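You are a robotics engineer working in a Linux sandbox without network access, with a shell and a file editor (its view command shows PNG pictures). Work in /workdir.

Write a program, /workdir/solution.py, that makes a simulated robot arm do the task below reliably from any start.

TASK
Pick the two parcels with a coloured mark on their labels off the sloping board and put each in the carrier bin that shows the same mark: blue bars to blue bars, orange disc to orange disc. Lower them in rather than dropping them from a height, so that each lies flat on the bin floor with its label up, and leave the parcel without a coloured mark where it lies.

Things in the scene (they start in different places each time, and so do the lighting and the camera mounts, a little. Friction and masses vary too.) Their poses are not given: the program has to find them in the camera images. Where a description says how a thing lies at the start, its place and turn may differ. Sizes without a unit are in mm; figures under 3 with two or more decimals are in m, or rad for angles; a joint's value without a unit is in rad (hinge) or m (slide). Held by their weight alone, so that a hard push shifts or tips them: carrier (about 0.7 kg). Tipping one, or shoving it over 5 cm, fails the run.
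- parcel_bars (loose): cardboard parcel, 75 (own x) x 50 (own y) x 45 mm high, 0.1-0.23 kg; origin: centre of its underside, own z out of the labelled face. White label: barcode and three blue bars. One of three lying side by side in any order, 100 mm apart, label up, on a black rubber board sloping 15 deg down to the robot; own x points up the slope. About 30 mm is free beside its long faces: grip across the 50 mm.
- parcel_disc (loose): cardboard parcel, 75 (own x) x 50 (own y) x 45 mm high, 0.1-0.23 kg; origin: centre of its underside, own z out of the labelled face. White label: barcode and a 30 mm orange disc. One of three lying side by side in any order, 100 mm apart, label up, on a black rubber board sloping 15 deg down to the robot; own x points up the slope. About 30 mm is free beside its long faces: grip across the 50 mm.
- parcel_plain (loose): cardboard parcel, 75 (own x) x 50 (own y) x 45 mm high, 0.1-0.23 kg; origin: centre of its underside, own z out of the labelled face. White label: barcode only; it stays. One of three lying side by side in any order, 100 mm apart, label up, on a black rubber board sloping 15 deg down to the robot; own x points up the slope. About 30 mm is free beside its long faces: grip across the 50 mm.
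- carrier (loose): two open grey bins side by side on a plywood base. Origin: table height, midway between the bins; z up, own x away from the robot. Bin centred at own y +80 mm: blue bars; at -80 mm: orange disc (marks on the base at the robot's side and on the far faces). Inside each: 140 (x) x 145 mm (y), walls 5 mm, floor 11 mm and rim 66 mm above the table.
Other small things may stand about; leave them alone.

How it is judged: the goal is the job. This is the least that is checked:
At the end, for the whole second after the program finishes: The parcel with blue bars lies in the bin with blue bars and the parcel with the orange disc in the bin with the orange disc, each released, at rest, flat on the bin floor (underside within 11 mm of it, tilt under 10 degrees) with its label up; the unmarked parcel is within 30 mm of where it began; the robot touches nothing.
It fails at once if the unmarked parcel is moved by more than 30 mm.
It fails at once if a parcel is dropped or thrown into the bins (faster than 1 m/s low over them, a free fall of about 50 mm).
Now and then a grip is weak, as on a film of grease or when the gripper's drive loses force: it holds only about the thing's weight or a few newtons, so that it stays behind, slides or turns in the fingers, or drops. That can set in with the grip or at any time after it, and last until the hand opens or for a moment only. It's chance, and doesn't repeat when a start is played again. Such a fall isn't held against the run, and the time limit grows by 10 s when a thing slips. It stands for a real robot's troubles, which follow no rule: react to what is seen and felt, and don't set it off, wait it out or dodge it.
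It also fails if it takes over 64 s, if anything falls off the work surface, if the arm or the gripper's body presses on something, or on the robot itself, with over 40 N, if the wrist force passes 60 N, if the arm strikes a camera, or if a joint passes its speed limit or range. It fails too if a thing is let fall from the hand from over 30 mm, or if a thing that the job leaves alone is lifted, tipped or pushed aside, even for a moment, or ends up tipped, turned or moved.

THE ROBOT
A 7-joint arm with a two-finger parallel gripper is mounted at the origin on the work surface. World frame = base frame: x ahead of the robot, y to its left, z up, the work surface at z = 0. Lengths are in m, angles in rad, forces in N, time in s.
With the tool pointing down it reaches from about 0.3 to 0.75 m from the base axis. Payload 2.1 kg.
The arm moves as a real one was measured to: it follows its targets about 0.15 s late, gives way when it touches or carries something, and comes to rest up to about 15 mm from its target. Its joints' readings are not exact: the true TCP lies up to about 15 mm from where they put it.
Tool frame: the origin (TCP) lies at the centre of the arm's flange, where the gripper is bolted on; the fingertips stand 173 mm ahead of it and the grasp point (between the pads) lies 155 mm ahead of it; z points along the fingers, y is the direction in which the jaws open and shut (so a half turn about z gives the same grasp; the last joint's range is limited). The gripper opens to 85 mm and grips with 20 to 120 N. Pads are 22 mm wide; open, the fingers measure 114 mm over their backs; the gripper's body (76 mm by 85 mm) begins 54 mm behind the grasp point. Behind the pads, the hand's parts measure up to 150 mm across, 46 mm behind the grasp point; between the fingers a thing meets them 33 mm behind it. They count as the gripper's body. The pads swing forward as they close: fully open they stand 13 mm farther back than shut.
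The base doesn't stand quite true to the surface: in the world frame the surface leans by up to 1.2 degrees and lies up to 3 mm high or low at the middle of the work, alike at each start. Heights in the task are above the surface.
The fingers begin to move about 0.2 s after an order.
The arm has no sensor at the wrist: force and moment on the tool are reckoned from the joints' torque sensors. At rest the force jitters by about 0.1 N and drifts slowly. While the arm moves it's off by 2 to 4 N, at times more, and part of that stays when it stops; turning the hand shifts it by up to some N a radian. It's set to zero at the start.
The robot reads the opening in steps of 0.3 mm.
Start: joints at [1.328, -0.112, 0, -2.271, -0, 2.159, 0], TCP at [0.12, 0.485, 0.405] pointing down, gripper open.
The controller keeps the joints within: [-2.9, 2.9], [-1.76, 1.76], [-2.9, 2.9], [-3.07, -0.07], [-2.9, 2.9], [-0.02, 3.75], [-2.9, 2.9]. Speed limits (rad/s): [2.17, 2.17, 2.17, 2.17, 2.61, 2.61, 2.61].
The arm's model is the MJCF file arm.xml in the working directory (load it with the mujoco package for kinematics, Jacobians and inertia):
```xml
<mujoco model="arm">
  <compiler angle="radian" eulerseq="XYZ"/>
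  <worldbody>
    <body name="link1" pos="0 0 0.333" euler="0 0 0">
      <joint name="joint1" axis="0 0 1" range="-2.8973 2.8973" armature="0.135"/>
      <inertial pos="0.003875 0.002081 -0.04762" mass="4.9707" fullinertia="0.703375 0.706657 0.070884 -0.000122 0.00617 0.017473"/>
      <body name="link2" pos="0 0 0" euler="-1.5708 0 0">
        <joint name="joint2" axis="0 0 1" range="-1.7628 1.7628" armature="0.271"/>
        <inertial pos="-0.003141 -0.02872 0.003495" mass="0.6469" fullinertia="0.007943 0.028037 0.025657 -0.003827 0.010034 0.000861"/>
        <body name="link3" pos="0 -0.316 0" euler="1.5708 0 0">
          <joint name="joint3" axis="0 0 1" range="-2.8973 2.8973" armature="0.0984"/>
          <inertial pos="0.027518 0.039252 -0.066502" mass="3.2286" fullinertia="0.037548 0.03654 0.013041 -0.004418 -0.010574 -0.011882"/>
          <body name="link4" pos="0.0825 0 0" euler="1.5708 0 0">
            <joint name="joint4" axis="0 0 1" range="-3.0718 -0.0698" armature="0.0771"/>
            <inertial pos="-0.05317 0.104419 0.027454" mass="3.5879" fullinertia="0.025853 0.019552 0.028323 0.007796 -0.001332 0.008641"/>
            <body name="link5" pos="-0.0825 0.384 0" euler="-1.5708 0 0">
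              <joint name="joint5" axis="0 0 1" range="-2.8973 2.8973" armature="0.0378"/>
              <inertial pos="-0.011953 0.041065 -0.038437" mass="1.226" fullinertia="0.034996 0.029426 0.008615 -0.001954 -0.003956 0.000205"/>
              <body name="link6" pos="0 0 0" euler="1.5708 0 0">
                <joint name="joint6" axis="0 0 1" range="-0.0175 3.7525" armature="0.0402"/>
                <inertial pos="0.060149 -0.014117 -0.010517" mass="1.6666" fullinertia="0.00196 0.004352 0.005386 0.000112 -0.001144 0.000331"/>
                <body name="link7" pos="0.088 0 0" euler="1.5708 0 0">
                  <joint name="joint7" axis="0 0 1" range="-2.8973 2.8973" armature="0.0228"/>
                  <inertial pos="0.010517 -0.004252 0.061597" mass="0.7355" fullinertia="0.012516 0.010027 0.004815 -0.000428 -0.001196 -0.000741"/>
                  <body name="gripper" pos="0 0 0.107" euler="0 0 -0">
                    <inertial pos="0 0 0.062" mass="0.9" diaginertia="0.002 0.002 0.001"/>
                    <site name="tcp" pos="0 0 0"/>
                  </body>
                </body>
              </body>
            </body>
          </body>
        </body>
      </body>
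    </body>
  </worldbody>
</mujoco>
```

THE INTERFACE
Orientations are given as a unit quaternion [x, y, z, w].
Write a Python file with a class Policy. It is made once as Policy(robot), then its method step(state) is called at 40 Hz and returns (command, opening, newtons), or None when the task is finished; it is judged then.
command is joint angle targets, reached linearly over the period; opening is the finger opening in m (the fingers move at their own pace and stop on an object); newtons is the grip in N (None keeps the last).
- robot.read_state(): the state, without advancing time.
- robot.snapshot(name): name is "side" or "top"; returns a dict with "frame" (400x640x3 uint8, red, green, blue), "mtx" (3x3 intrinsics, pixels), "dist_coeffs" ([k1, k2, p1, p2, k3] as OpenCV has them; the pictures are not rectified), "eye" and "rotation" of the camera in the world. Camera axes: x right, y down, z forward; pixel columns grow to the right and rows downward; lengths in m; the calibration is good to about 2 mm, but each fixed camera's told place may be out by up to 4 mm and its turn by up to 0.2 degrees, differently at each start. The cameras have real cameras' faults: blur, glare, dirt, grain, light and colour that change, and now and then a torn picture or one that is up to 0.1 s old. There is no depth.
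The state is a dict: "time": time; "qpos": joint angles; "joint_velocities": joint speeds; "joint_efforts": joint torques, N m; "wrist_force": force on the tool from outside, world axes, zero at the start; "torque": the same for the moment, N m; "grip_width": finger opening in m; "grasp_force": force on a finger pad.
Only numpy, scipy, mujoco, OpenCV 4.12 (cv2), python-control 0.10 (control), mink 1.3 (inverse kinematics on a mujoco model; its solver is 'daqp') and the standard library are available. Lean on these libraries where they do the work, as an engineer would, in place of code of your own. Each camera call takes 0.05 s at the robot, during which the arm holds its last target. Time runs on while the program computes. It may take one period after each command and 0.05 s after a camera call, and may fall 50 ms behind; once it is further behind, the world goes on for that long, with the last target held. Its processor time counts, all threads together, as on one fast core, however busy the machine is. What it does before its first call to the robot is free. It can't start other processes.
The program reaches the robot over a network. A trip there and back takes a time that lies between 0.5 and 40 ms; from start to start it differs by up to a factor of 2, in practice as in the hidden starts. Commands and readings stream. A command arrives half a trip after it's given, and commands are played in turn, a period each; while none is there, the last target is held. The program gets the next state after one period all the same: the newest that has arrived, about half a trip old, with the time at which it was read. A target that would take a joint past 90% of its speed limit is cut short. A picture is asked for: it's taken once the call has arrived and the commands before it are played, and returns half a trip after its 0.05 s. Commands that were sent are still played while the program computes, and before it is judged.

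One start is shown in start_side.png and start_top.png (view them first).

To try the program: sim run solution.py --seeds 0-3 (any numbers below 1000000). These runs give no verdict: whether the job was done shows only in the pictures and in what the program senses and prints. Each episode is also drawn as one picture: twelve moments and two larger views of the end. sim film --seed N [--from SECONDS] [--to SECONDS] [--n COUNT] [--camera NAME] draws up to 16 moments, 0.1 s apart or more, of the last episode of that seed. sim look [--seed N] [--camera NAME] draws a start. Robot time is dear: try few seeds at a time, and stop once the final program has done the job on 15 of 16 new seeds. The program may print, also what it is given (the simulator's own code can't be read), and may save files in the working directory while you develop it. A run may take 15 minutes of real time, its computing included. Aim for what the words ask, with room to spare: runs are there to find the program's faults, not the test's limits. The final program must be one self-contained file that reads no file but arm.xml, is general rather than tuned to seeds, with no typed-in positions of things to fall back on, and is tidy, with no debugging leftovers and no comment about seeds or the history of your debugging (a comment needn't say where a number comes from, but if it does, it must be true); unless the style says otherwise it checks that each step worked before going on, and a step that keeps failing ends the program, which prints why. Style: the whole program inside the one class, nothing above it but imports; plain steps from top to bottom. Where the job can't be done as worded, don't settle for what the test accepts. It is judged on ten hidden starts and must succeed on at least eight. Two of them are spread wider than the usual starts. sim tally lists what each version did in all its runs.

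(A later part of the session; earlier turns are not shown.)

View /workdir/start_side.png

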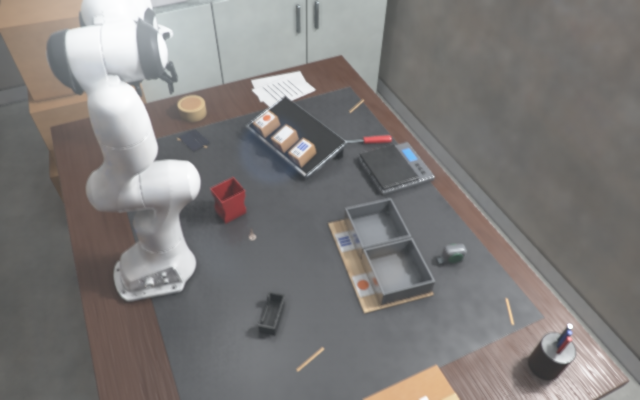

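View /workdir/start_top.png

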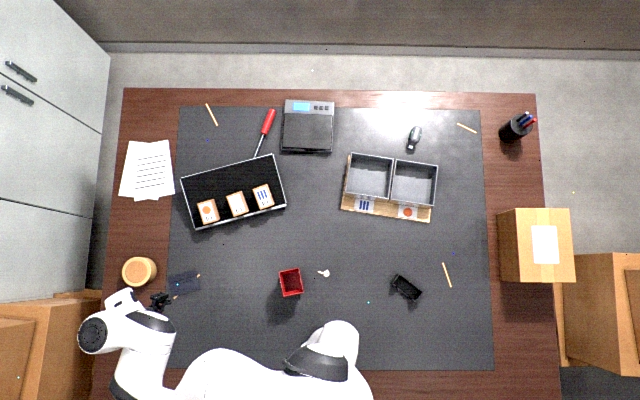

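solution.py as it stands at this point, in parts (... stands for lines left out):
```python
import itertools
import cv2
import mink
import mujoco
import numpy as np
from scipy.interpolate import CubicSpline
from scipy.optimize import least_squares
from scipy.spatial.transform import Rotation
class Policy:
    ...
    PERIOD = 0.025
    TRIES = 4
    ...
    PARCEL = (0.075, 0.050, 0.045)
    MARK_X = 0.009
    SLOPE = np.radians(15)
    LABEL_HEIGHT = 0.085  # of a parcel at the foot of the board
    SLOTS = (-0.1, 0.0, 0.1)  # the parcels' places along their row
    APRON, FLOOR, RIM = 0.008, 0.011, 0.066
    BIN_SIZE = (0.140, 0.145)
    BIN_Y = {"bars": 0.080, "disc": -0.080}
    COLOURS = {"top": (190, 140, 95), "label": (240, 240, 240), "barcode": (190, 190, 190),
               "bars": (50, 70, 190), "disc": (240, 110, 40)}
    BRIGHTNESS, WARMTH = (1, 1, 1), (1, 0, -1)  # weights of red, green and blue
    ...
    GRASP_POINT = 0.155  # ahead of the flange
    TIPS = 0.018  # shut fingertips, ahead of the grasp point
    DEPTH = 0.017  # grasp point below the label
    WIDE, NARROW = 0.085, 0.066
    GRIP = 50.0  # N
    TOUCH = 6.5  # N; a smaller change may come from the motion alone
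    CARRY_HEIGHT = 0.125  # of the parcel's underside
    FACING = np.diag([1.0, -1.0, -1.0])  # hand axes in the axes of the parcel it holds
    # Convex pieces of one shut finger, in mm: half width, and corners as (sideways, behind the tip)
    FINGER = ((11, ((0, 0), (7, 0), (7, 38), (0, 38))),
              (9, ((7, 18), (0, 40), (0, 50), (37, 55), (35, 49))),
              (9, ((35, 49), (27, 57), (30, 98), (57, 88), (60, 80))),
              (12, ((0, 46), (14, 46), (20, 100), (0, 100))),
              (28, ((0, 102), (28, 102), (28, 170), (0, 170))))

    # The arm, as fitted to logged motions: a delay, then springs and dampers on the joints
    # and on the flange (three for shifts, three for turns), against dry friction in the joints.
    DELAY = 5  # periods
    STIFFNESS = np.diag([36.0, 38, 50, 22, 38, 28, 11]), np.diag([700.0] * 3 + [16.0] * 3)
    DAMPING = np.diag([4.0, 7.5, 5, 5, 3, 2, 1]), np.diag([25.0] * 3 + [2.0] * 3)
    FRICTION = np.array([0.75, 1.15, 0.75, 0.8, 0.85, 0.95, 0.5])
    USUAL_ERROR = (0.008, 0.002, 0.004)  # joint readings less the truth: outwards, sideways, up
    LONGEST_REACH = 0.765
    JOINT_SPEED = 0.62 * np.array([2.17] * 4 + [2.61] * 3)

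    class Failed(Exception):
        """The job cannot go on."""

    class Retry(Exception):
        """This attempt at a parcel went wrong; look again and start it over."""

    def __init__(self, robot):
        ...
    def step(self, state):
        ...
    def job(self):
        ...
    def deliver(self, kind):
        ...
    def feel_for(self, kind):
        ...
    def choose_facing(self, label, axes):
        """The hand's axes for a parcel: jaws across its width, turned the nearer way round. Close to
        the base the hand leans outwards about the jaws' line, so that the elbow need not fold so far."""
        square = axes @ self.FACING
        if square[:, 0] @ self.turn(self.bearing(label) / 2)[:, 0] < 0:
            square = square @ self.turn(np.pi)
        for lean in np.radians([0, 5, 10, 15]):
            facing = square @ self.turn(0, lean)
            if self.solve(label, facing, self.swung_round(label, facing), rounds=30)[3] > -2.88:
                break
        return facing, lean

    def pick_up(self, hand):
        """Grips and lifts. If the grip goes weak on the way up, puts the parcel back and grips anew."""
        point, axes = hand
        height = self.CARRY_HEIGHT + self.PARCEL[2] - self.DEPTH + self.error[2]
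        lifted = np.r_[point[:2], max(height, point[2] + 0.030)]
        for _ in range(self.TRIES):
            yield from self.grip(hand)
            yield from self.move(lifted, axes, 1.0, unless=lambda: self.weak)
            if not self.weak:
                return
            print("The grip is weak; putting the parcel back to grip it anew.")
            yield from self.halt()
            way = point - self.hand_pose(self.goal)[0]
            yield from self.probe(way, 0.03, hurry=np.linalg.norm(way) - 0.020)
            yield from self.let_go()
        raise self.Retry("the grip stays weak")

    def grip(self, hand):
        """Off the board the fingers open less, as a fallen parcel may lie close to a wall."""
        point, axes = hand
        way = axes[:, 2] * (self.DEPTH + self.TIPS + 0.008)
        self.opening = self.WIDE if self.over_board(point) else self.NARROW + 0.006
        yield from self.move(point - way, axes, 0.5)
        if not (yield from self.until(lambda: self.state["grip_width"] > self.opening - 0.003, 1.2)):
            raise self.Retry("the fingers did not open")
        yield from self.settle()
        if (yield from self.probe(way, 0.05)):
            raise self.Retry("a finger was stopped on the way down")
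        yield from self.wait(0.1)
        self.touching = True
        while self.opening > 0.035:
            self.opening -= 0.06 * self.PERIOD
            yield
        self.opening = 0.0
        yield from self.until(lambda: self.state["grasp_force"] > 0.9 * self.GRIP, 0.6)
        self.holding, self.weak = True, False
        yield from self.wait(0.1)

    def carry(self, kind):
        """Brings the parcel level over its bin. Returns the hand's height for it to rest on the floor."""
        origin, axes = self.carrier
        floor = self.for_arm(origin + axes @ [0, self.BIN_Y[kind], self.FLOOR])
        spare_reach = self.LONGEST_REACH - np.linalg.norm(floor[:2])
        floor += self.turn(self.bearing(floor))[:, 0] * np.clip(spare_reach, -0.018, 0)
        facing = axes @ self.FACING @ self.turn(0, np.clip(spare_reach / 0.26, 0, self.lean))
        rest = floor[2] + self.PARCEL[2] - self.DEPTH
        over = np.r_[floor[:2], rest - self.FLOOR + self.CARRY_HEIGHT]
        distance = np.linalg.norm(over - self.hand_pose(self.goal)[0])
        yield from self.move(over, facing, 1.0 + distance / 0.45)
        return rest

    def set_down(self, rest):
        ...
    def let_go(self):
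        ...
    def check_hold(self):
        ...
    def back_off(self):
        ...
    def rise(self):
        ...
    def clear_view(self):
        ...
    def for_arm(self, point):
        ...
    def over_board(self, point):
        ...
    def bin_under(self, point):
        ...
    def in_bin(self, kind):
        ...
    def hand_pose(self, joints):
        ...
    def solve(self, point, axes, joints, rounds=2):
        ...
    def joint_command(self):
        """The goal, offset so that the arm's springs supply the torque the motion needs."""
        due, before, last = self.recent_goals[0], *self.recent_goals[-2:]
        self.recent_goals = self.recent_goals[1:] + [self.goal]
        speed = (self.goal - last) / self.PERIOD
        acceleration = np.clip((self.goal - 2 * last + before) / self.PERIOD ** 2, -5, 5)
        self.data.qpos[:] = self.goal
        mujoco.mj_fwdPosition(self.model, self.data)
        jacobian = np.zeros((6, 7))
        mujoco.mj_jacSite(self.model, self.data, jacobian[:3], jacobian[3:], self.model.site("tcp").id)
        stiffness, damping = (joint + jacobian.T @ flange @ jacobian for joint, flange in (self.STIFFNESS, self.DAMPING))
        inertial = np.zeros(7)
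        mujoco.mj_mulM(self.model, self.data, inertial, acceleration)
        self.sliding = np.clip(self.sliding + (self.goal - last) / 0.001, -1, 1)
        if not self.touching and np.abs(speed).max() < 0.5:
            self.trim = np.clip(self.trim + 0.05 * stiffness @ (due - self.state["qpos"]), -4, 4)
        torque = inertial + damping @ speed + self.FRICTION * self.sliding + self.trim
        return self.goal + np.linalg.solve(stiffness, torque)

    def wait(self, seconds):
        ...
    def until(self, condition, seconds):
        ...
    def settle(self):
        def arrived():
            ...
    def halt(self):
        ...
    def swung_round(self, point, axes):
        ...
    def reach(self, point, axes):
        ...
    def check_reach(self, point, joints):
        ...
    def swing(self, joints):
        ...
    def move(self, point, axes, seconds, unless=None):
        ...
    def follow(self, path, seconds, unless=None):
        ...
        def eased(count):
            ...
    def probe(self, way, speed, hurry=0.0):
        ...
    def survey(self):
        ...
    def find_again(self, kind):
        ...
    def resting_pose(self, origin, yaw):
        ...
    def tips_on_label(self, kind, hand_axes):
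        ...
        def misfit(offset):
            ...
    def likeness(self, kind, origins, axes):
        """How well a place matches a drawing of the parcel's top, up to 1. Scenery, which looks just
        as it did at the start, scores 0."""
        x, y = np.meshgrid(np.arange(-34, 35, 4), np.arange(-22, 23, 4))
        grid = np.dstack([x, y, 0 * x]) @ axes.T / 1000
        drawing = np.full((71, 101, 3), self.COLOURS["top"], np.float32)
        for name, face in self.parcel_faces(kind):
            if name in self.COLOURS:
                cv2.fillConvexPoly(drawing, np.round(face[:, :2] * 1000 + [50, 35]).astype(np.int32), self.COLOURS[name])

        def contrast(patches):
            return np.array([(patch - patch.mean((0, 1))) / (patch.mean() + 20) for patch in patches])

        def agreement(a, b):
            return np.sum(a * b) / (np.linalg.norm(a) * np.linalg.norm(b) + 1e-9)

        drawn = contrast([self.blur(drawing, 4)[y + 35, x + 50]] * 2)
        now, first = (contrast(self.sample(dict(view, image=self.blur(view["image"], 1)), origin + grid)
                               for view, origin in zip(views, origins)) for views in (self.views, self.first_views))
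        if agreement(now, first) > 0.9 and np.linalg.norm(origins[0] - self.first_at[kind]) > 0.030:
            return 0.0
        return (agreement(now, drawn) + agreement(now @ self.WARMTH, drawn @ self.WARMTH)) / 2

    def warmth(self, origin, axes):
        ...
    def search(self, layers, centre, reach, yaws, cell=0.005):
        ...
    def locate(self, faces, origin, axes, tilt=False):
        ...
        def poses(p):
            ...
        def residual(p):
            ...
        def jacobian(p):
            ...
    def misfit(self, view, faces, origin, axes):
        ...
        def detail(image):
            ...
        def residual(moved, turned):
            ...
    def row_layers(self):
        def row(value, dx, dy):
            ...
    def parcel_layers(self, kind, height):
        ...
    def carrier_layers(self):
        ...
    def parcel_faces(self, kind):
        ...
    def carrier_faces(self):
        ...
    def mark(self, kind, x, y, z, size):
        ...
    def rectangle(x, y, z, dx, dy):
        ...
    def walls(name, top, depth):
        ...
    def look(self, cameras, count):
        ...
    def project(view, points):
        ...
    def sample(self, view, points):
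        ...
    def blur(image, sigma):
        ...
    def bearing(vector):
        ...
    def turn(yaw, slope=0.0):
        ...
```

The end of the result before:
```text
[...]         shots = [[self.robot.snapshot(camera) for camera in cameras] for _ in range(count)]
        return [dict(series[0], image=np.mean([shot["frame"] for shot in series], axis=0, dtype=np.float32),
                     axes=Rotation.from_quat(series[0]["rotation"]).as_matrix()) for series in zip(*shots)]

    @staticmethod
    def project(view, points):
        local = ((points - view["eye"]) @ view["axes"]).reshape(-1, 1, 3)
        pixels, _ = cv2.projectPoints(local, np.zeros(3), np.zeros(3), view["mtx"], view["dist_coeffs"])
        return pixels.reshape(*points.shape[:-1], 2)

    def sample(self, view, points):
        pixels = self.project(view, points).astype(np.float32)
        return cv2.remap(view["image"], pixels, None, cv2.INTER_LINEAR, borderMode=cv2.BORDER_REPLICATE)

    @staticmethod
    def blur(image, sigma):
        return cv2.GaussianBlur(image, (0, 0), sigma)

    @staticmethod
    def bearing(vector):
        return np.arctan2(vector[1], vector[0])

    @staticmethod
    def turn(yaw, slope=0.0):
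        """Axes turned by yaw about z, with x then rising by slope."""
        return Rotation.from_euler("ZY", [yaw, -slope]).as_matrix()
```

```bash
cd /workdir; python - <<'E'
s=open('solution.py').read()
def rep(a,b):
    global s
    assert s.count(a)==1,a
    s=s.replace(a,b)
rep('''    # The arm, as fitted to logged motions: a delay, then springs and dampers on the joints
    # and on the flange (three for shifts, three for turns), against dry friction in the joints.
''','''    # A model of the arm: a delay, then springs and dampers on the joints and on the flange
    # (three for shifts, three for turns), against dry friction in the joints.
''')
rep("    LONGEST_REACH = 0.765\n","    LONGEST_REACH = 0.765\n    WRIST = 0.26  # behind the grasp point\n    TIGHTEST_ELBOW = -2.88  # rad\n")
rep("spare_reach / 0.26","spare_reach / self.WRIST")
rep("[3] > -2.88","[3] > self.TIGHTEST_ELBOW")
rep('''Returns the hand's height for it to rest on the floor."""''','''Returns the hand's height for it to rest on the floor.
        At the end of the arm's reach the hand leans less and aims a little short of the bin's centre."""''')
rep('''        stiffness, damping = (joint + jacobian.T @ flange @ jacobian for joint, flange in (self.STIFFNESS, self.DAMPING))
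''','''        stiffness, damping = (joint + jacobian.T @ flange @ jacobian
                              for joint, flange in (self.STIFFNESS, self.DAMPING))
''')
rep('''                cv2.fillConvexPoly(drawing, np.round(face[:, :2] * 1000 + [50, 35]).astype(np.int32), self.COLOURS[name])
''','''                corners = np.round(face[:, :2] * 1000 + [50, 35]).astype(np.int32)
                cv2.fillConvexPoly(drawing, corners, self.COLOURS[name])
''')
rep('''yield from self.grip(hand)''','''yield from self.grip(hand)''')
rep('"""Off the board the fingers open less,','"""Straddles the parcel and closes. Off the board the fingers open less,\n       ')
open('solution.py','w').write(s)
E
grep -n -A2 "def grip" solution.py; md5sum solution.py
cat > dev/still.py <<'E'
exec(open('tf.py').read().split('class P(')[0])
class P(Policy):
    def look(s,c,n): return s.nxt
    def mark(s,k,*a): return [] if k=='plain' else super().mark(k,*a)
for f in sorted(glob.glob('/workdir/data/run_[cef]*.pkl')):
    D=pickle.load(open(f,'rb'));p=P(Rb());p.nxt=f32(D['pics'][0][1]);p.survey();c,A=p.board
    o=sorted((c+A[:,1]*y for y in p.SLOTS),key=lambda o:p.warmth(o,A))[1];(a,B),x=p.locate(p.parcel_faces('plain'),o,A)
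    p.views=f32(D['pics'][-1][1]);(b,C),y=p.locate(p.parcel_faces('plain'),o,A);(k,K),_=p.locate(p.carrier_faces(),*p.carrier)
    print('plain %.1f mm %.1f deg  carrier %.1f mm'%(np.linalg.norm(a-b)*1e3,np.degrees(Rot.from_matrix(B.T@C).magnitude()),np.linalg.norm((k-p.carrier[0])[:2])*1e3))
E
(cd dev; python still.py); sim run solution.py --seeds 200-207
```

```text
189:    def grip(self, hand):
190-        """Straddles the parcel and closes. Off the board the fingers open less,
191-        as a fallen parcel may lie close to a wall."""
297ec5aba089a9a0e16075d0f5d2c799  solution.py
plain 0.5 mm 0.1 deg  carrier 0.8 mm
plain 0.6 mm 0.2 deg  carrier 0.5 mm
plain 0.5 mm 0.2 deg  carrier 0.8 mm
plain 0.2 mm 0.8 deg  carrier 0.5 mm
plain 0.2 mm 0.1 deg  carrier 2.8 mm
plain 0.3 mm 0.0 deg  carrier 0.3 mm
plain 0.2 mm 0.2 deg  carrier 0.4 mm
plain 0.1 mm 0.1 deg  carrier 0.4 mm
plain 2.1 mm 0.1 deg  carrier 0.2 mm
plain 0.3 mm 0.1 deg  carrier 0.3 mm
plain 0.1 mm 0.0 deg  carrier 1.8 mm
seed 200: ran (35.18 s, 3.41 s of it while the program computed)
  peaks (forces smoothed over 0.04 s; joint_speed as a share of its limit): {'wrist_N': 12.57, 'joint_speed': 0.62}
  printed:
    Done: both parcels lie label up in their bins.
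seed 201: ran (37.31 s, 3.17 s of it while the program computed)
  peaks (forces smoothed over 0.04 s; joint_speed as a share of its limit): {'wrist_N': 12.79, 'joint_speed': 0.62}
  printed:
    The grip is weak; putting the parcel back to grip it anew.
    Done: both parcels lie label up in their bins.
seed 202: ran (35.74 s, 3.42 s of it while the program computed)
  peaks (forces smoothed over 0.04 s; joint_speed as a share of its limit): {'wrist_N': 11.44, 'joint_speed': 0.62}
  printed:
    Done: both parcels lie label up in their bins.
seed 203: ran (33.33 s, 3.1 s of it while the program computed)
  peaks (forces smoothed over 0.04 s; joint_speed as a share of its limit): {'wrist_N': 14.26, 'joint_speed': 0.62}
  printed:
    Done: both parcels lie label up in their bins.
seed 204: ran (35.18 s, 3.09 s of it while the program computed)
  peaks (forces smoothed over 0.04 s; joint_speed as a share of its limit): {'wrist_N': 12.85, 'joint_speed': 0.62}
  printed:
    Done: both parcels lie label up in their bins.
seed 205: ran (32.75 s, 2.73 s of it while the program computed)
  peaks (forces smoothed over 0.04 s; joint_speed as a share of its limit): {'wrist_N': 10.66, 'joint_speed': 0.62}
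  printed:
    Done: both parcels lie label up in their bins.
seed 206: ran (33.89 s, 3.25 s of it while the program computed)
  peaks (forces smoothed over 0.04 s; joint_speed as a share of its limit): {'wrist_N': 14.83, 'joint_speed': 0.63}
  printed:
    Done: both parcels lie label up in their bins.
seed 207: ran (42.13 s, 3.11 s of it while the program computed)
  peaks (forces smoothed over 0.04 s; joint_speed as a share of its limit): {'wrist_N': 12.83, 'joint_speed': 0.62}
  printed:
    The grip is weak; putting the parcel back to grip it anew.
    The grip is weak; putting the parcel back to grip it anew.
    Done: both parcels lie label up in their bins.
seed 200 drawn, picture: /workdir/pics/film_80_200.png
seed 201 drawn, picture: /workdir/pics/film_80_201.png
seed 202 drawn, picture: /workdir/pics/film_80_202.png
seed 203 drawn, picture: /workdir/pics/film_80_203.png
seed 204 drawn, picture: /workdir/pics/film_80_204.png
seed 205 drawn, picture: /workdir/pics/film_80_205.png
seed 206 drawn, picture: /workdir/pics/film_80_206.png
seed 207 drawn, picture: /workdir/pics/film_80_207.png
8 run
```

```bash
cd /workdir; sim run solution.py --seeds 208-215 | grep -v drawn; python - <<'E'
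import cv2,glob,numpy as np
for n,r in(('a',range(200,208)),('b',range(208,216))):
    L=[]
    for s in r:
        im=cv2.imread(sorted(glob.glob('pics/film_*_%d.png'%s))[-1]);t=np.hstack([im[760:1040,110:500],im[760:1070,760:1160][:280]]).copy()
        t=np.hstack([im[760:1060,100:510],im[760:1060,750:1160]]).copy();cv2.putText(t,str(s),(5,20),0,.7,(0,255,255),2);L.append(t)
    cv2.imwrite('/tmp/%s.png'%n,np.vstack([np.hstack(L[i:i+2]) for i in range(0,8,2)]))
E
```

View /tmp/a.png

View /tmp/b.png

```text
seed 208: ran (33.08 s, 3.16 s of it while the program computed)
  peaks (forces smoothed over 0.04 s; joint_speed as a share of its limit): {'wrist_N': 13.19, 'joint_speed': 0.62}
  printed:
    Done: both parcels lie label up in their bins.
seed 209: ran (35.36 s, 3.06 s of it while the program computed)
  peaks (forces smoothed over 0.04 s; joint_speed as a share of its limit): {'wrist_N': 16.58, 'joint_speed': 0.62}
  printed:
    Done: both parcels lie label up in their bins.
seed 210: ran (34.69 s, 2.83 s of it while the program computed)
  peaks (forces smoothed over 0.04 s; joint_speed as a share of its limit): {'wrist_N': 10.32, 'joint_speed': 0.63}
  printed:
    Done: both parcels lie label up in their bins.
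seed 211: ran (34.13 s, 3.23 s of it while the program computed)
  peaks (forces smoothed over 0.04 s; joint_speed as a share of its limit): {'wrist_N': 13.75, 'joint_speed': 0.62}
  printed:
    Done: both parcels lie label up in their bins.
seed 212: ran (35.46 s, 2.93 s of it while the program computed)
  peaks (forces smoothed over 0.04 s; joint_speed as a share of its limit): {'wrist_N': 16.61, 'joint_speed': 0.62}
  printed:
    Done: both parcels lie label up in their bins.
seed 213: ran (34.13 s, 2.94 s of it while the program computed)
  peaks (forces smoothed over 0.04 s; joint_speed as a share of its limit): {'wrist_N': 14.32, 'joint_speed': 0.63}
  printed:
    Done: both parcels lie label up in their bins.
seed 214: ran (33.72 s, 2.96 s of it while the program computed)
  peaks (forces smoothed over 0.04 s; joint_speed as a share of its limit): {'wrist_N': 13.43, 'joint_speed': 0.62}
  printed:
    Done: both parcels lie label up in their bins.
seed 215: ran (32.43 s, 2.93 s of it while the program computed)
  peaks (forces smoothed over 0.04 s; joint_speed as a share of its limit): {'wrist_N': 11.89, 'joint_speed': 0.62}
  printed:
    Done: both parcels lie label up in their bins.
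8 run
```

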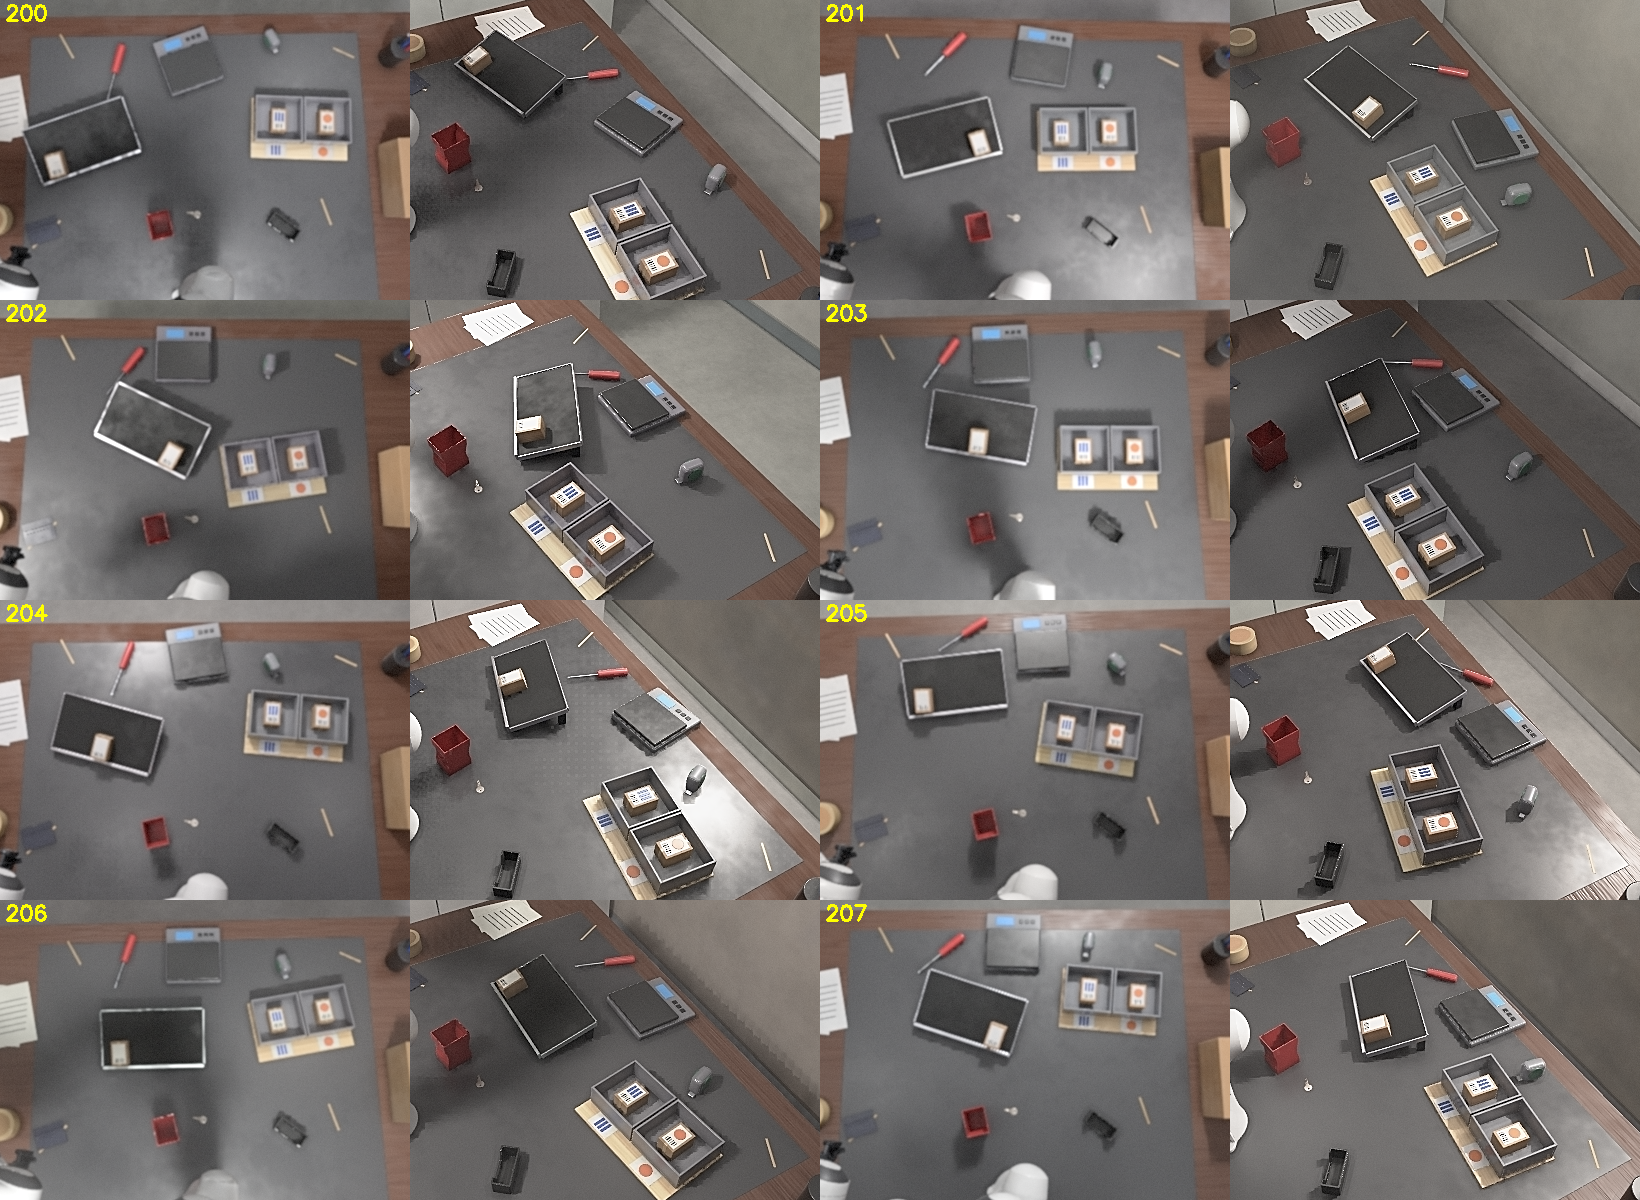

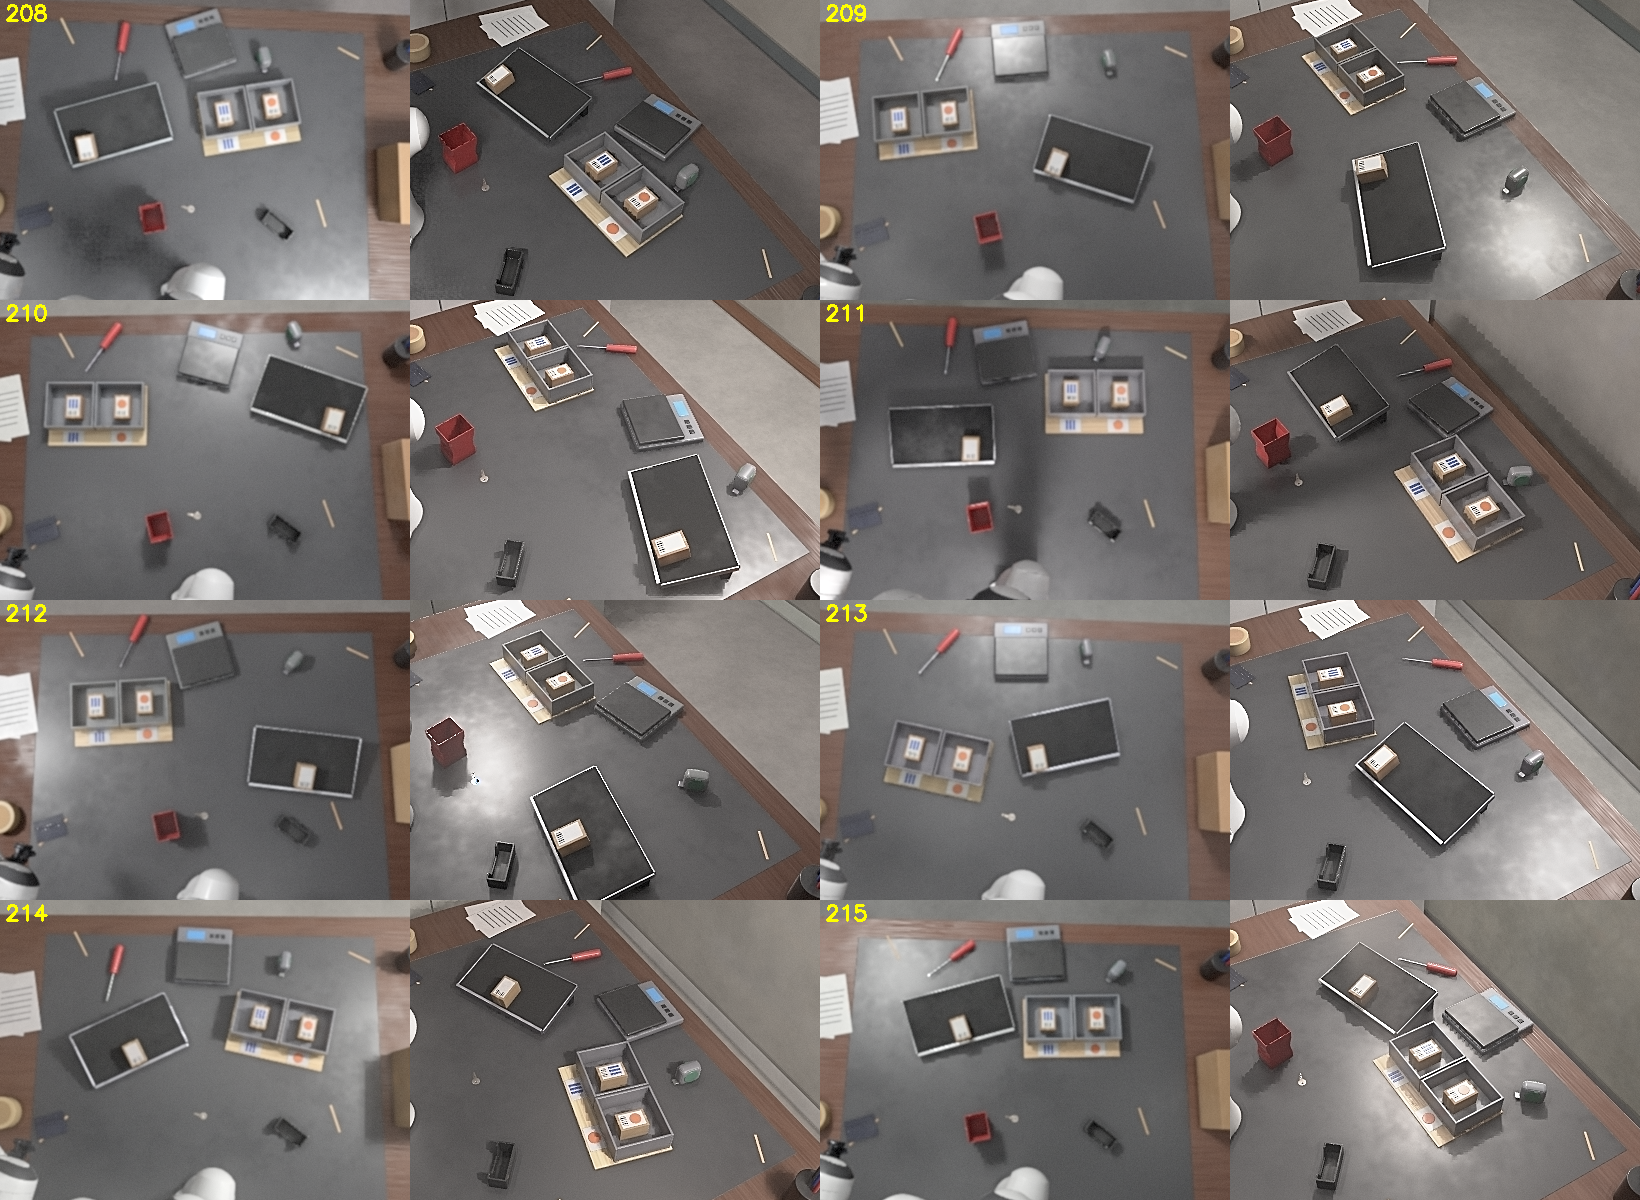

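```bash
cd /workdir; md5sum solution.py; rm -rf exp.py grab.py data dev __pycache__; ls; sim tally | tail -25
```

```text
297ec5aba089a9a0e16075d0f5d2c799  solution.py
arm.xml
pics
solution.py
start_side.png
start_top.png
version 1, grab.py: 2 runs, on seeds 0-1; peak wrist force 0 N, highest fall 0 mm, largest shift of a thing to be left alone 0 mm
version 2, grab.py: 44 runs, on seeds 2-15,100-129; peak wrist force 0 N, highest fall 0 mm, largest shift of a thing to be left alone 0 mm
version 3, exp.py: 3 runs, on seeds 0-2; peak wrist force 17 N, highest fall 0 mm, largest shift of a thing to be left alone 0 mm
version 4, exp.py: 2 runs, on seeds 3-4; peak wrist force 23 N, highest fall 0 mm, largest shift of a thing to be left alone 0 mm
version 5, exp.py: 6 runs, on seeds 5-10; peak wrist force 18 N, highest fall 94 mm, largest shift of a thing to be left alone 0 mm
version 6, exp.py: 6 runs, on seeds 20-25; peak wrist force 19 N, highest fall 24 mm, largest shift of a thing to be left alone 0 mm
version 7, exp.py: 4 runs, on seeds 30-33; peak wrist force 14 N, highest fall 95 mm, largest shift of a thing to be left alone 0 mm
version 8, exp.py: 2 runs, on seeds 6-7; peak wrist force 13 N, highest fall 2 mm, largest shift of a thing to be left alone 0 mm
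version 9, exp.py: 3 runs, on seeds 0,14-15; peak wrist force 12 N, highest fall 14 mm, largest shift of a thing to be left alone 0 mm
version 10, solution.py as it stands: 16 runs, on seeds 200-215; peak wrist force 17 N, highest fall 0 mm, largest shift of a thing to be left alone 0 mm
```

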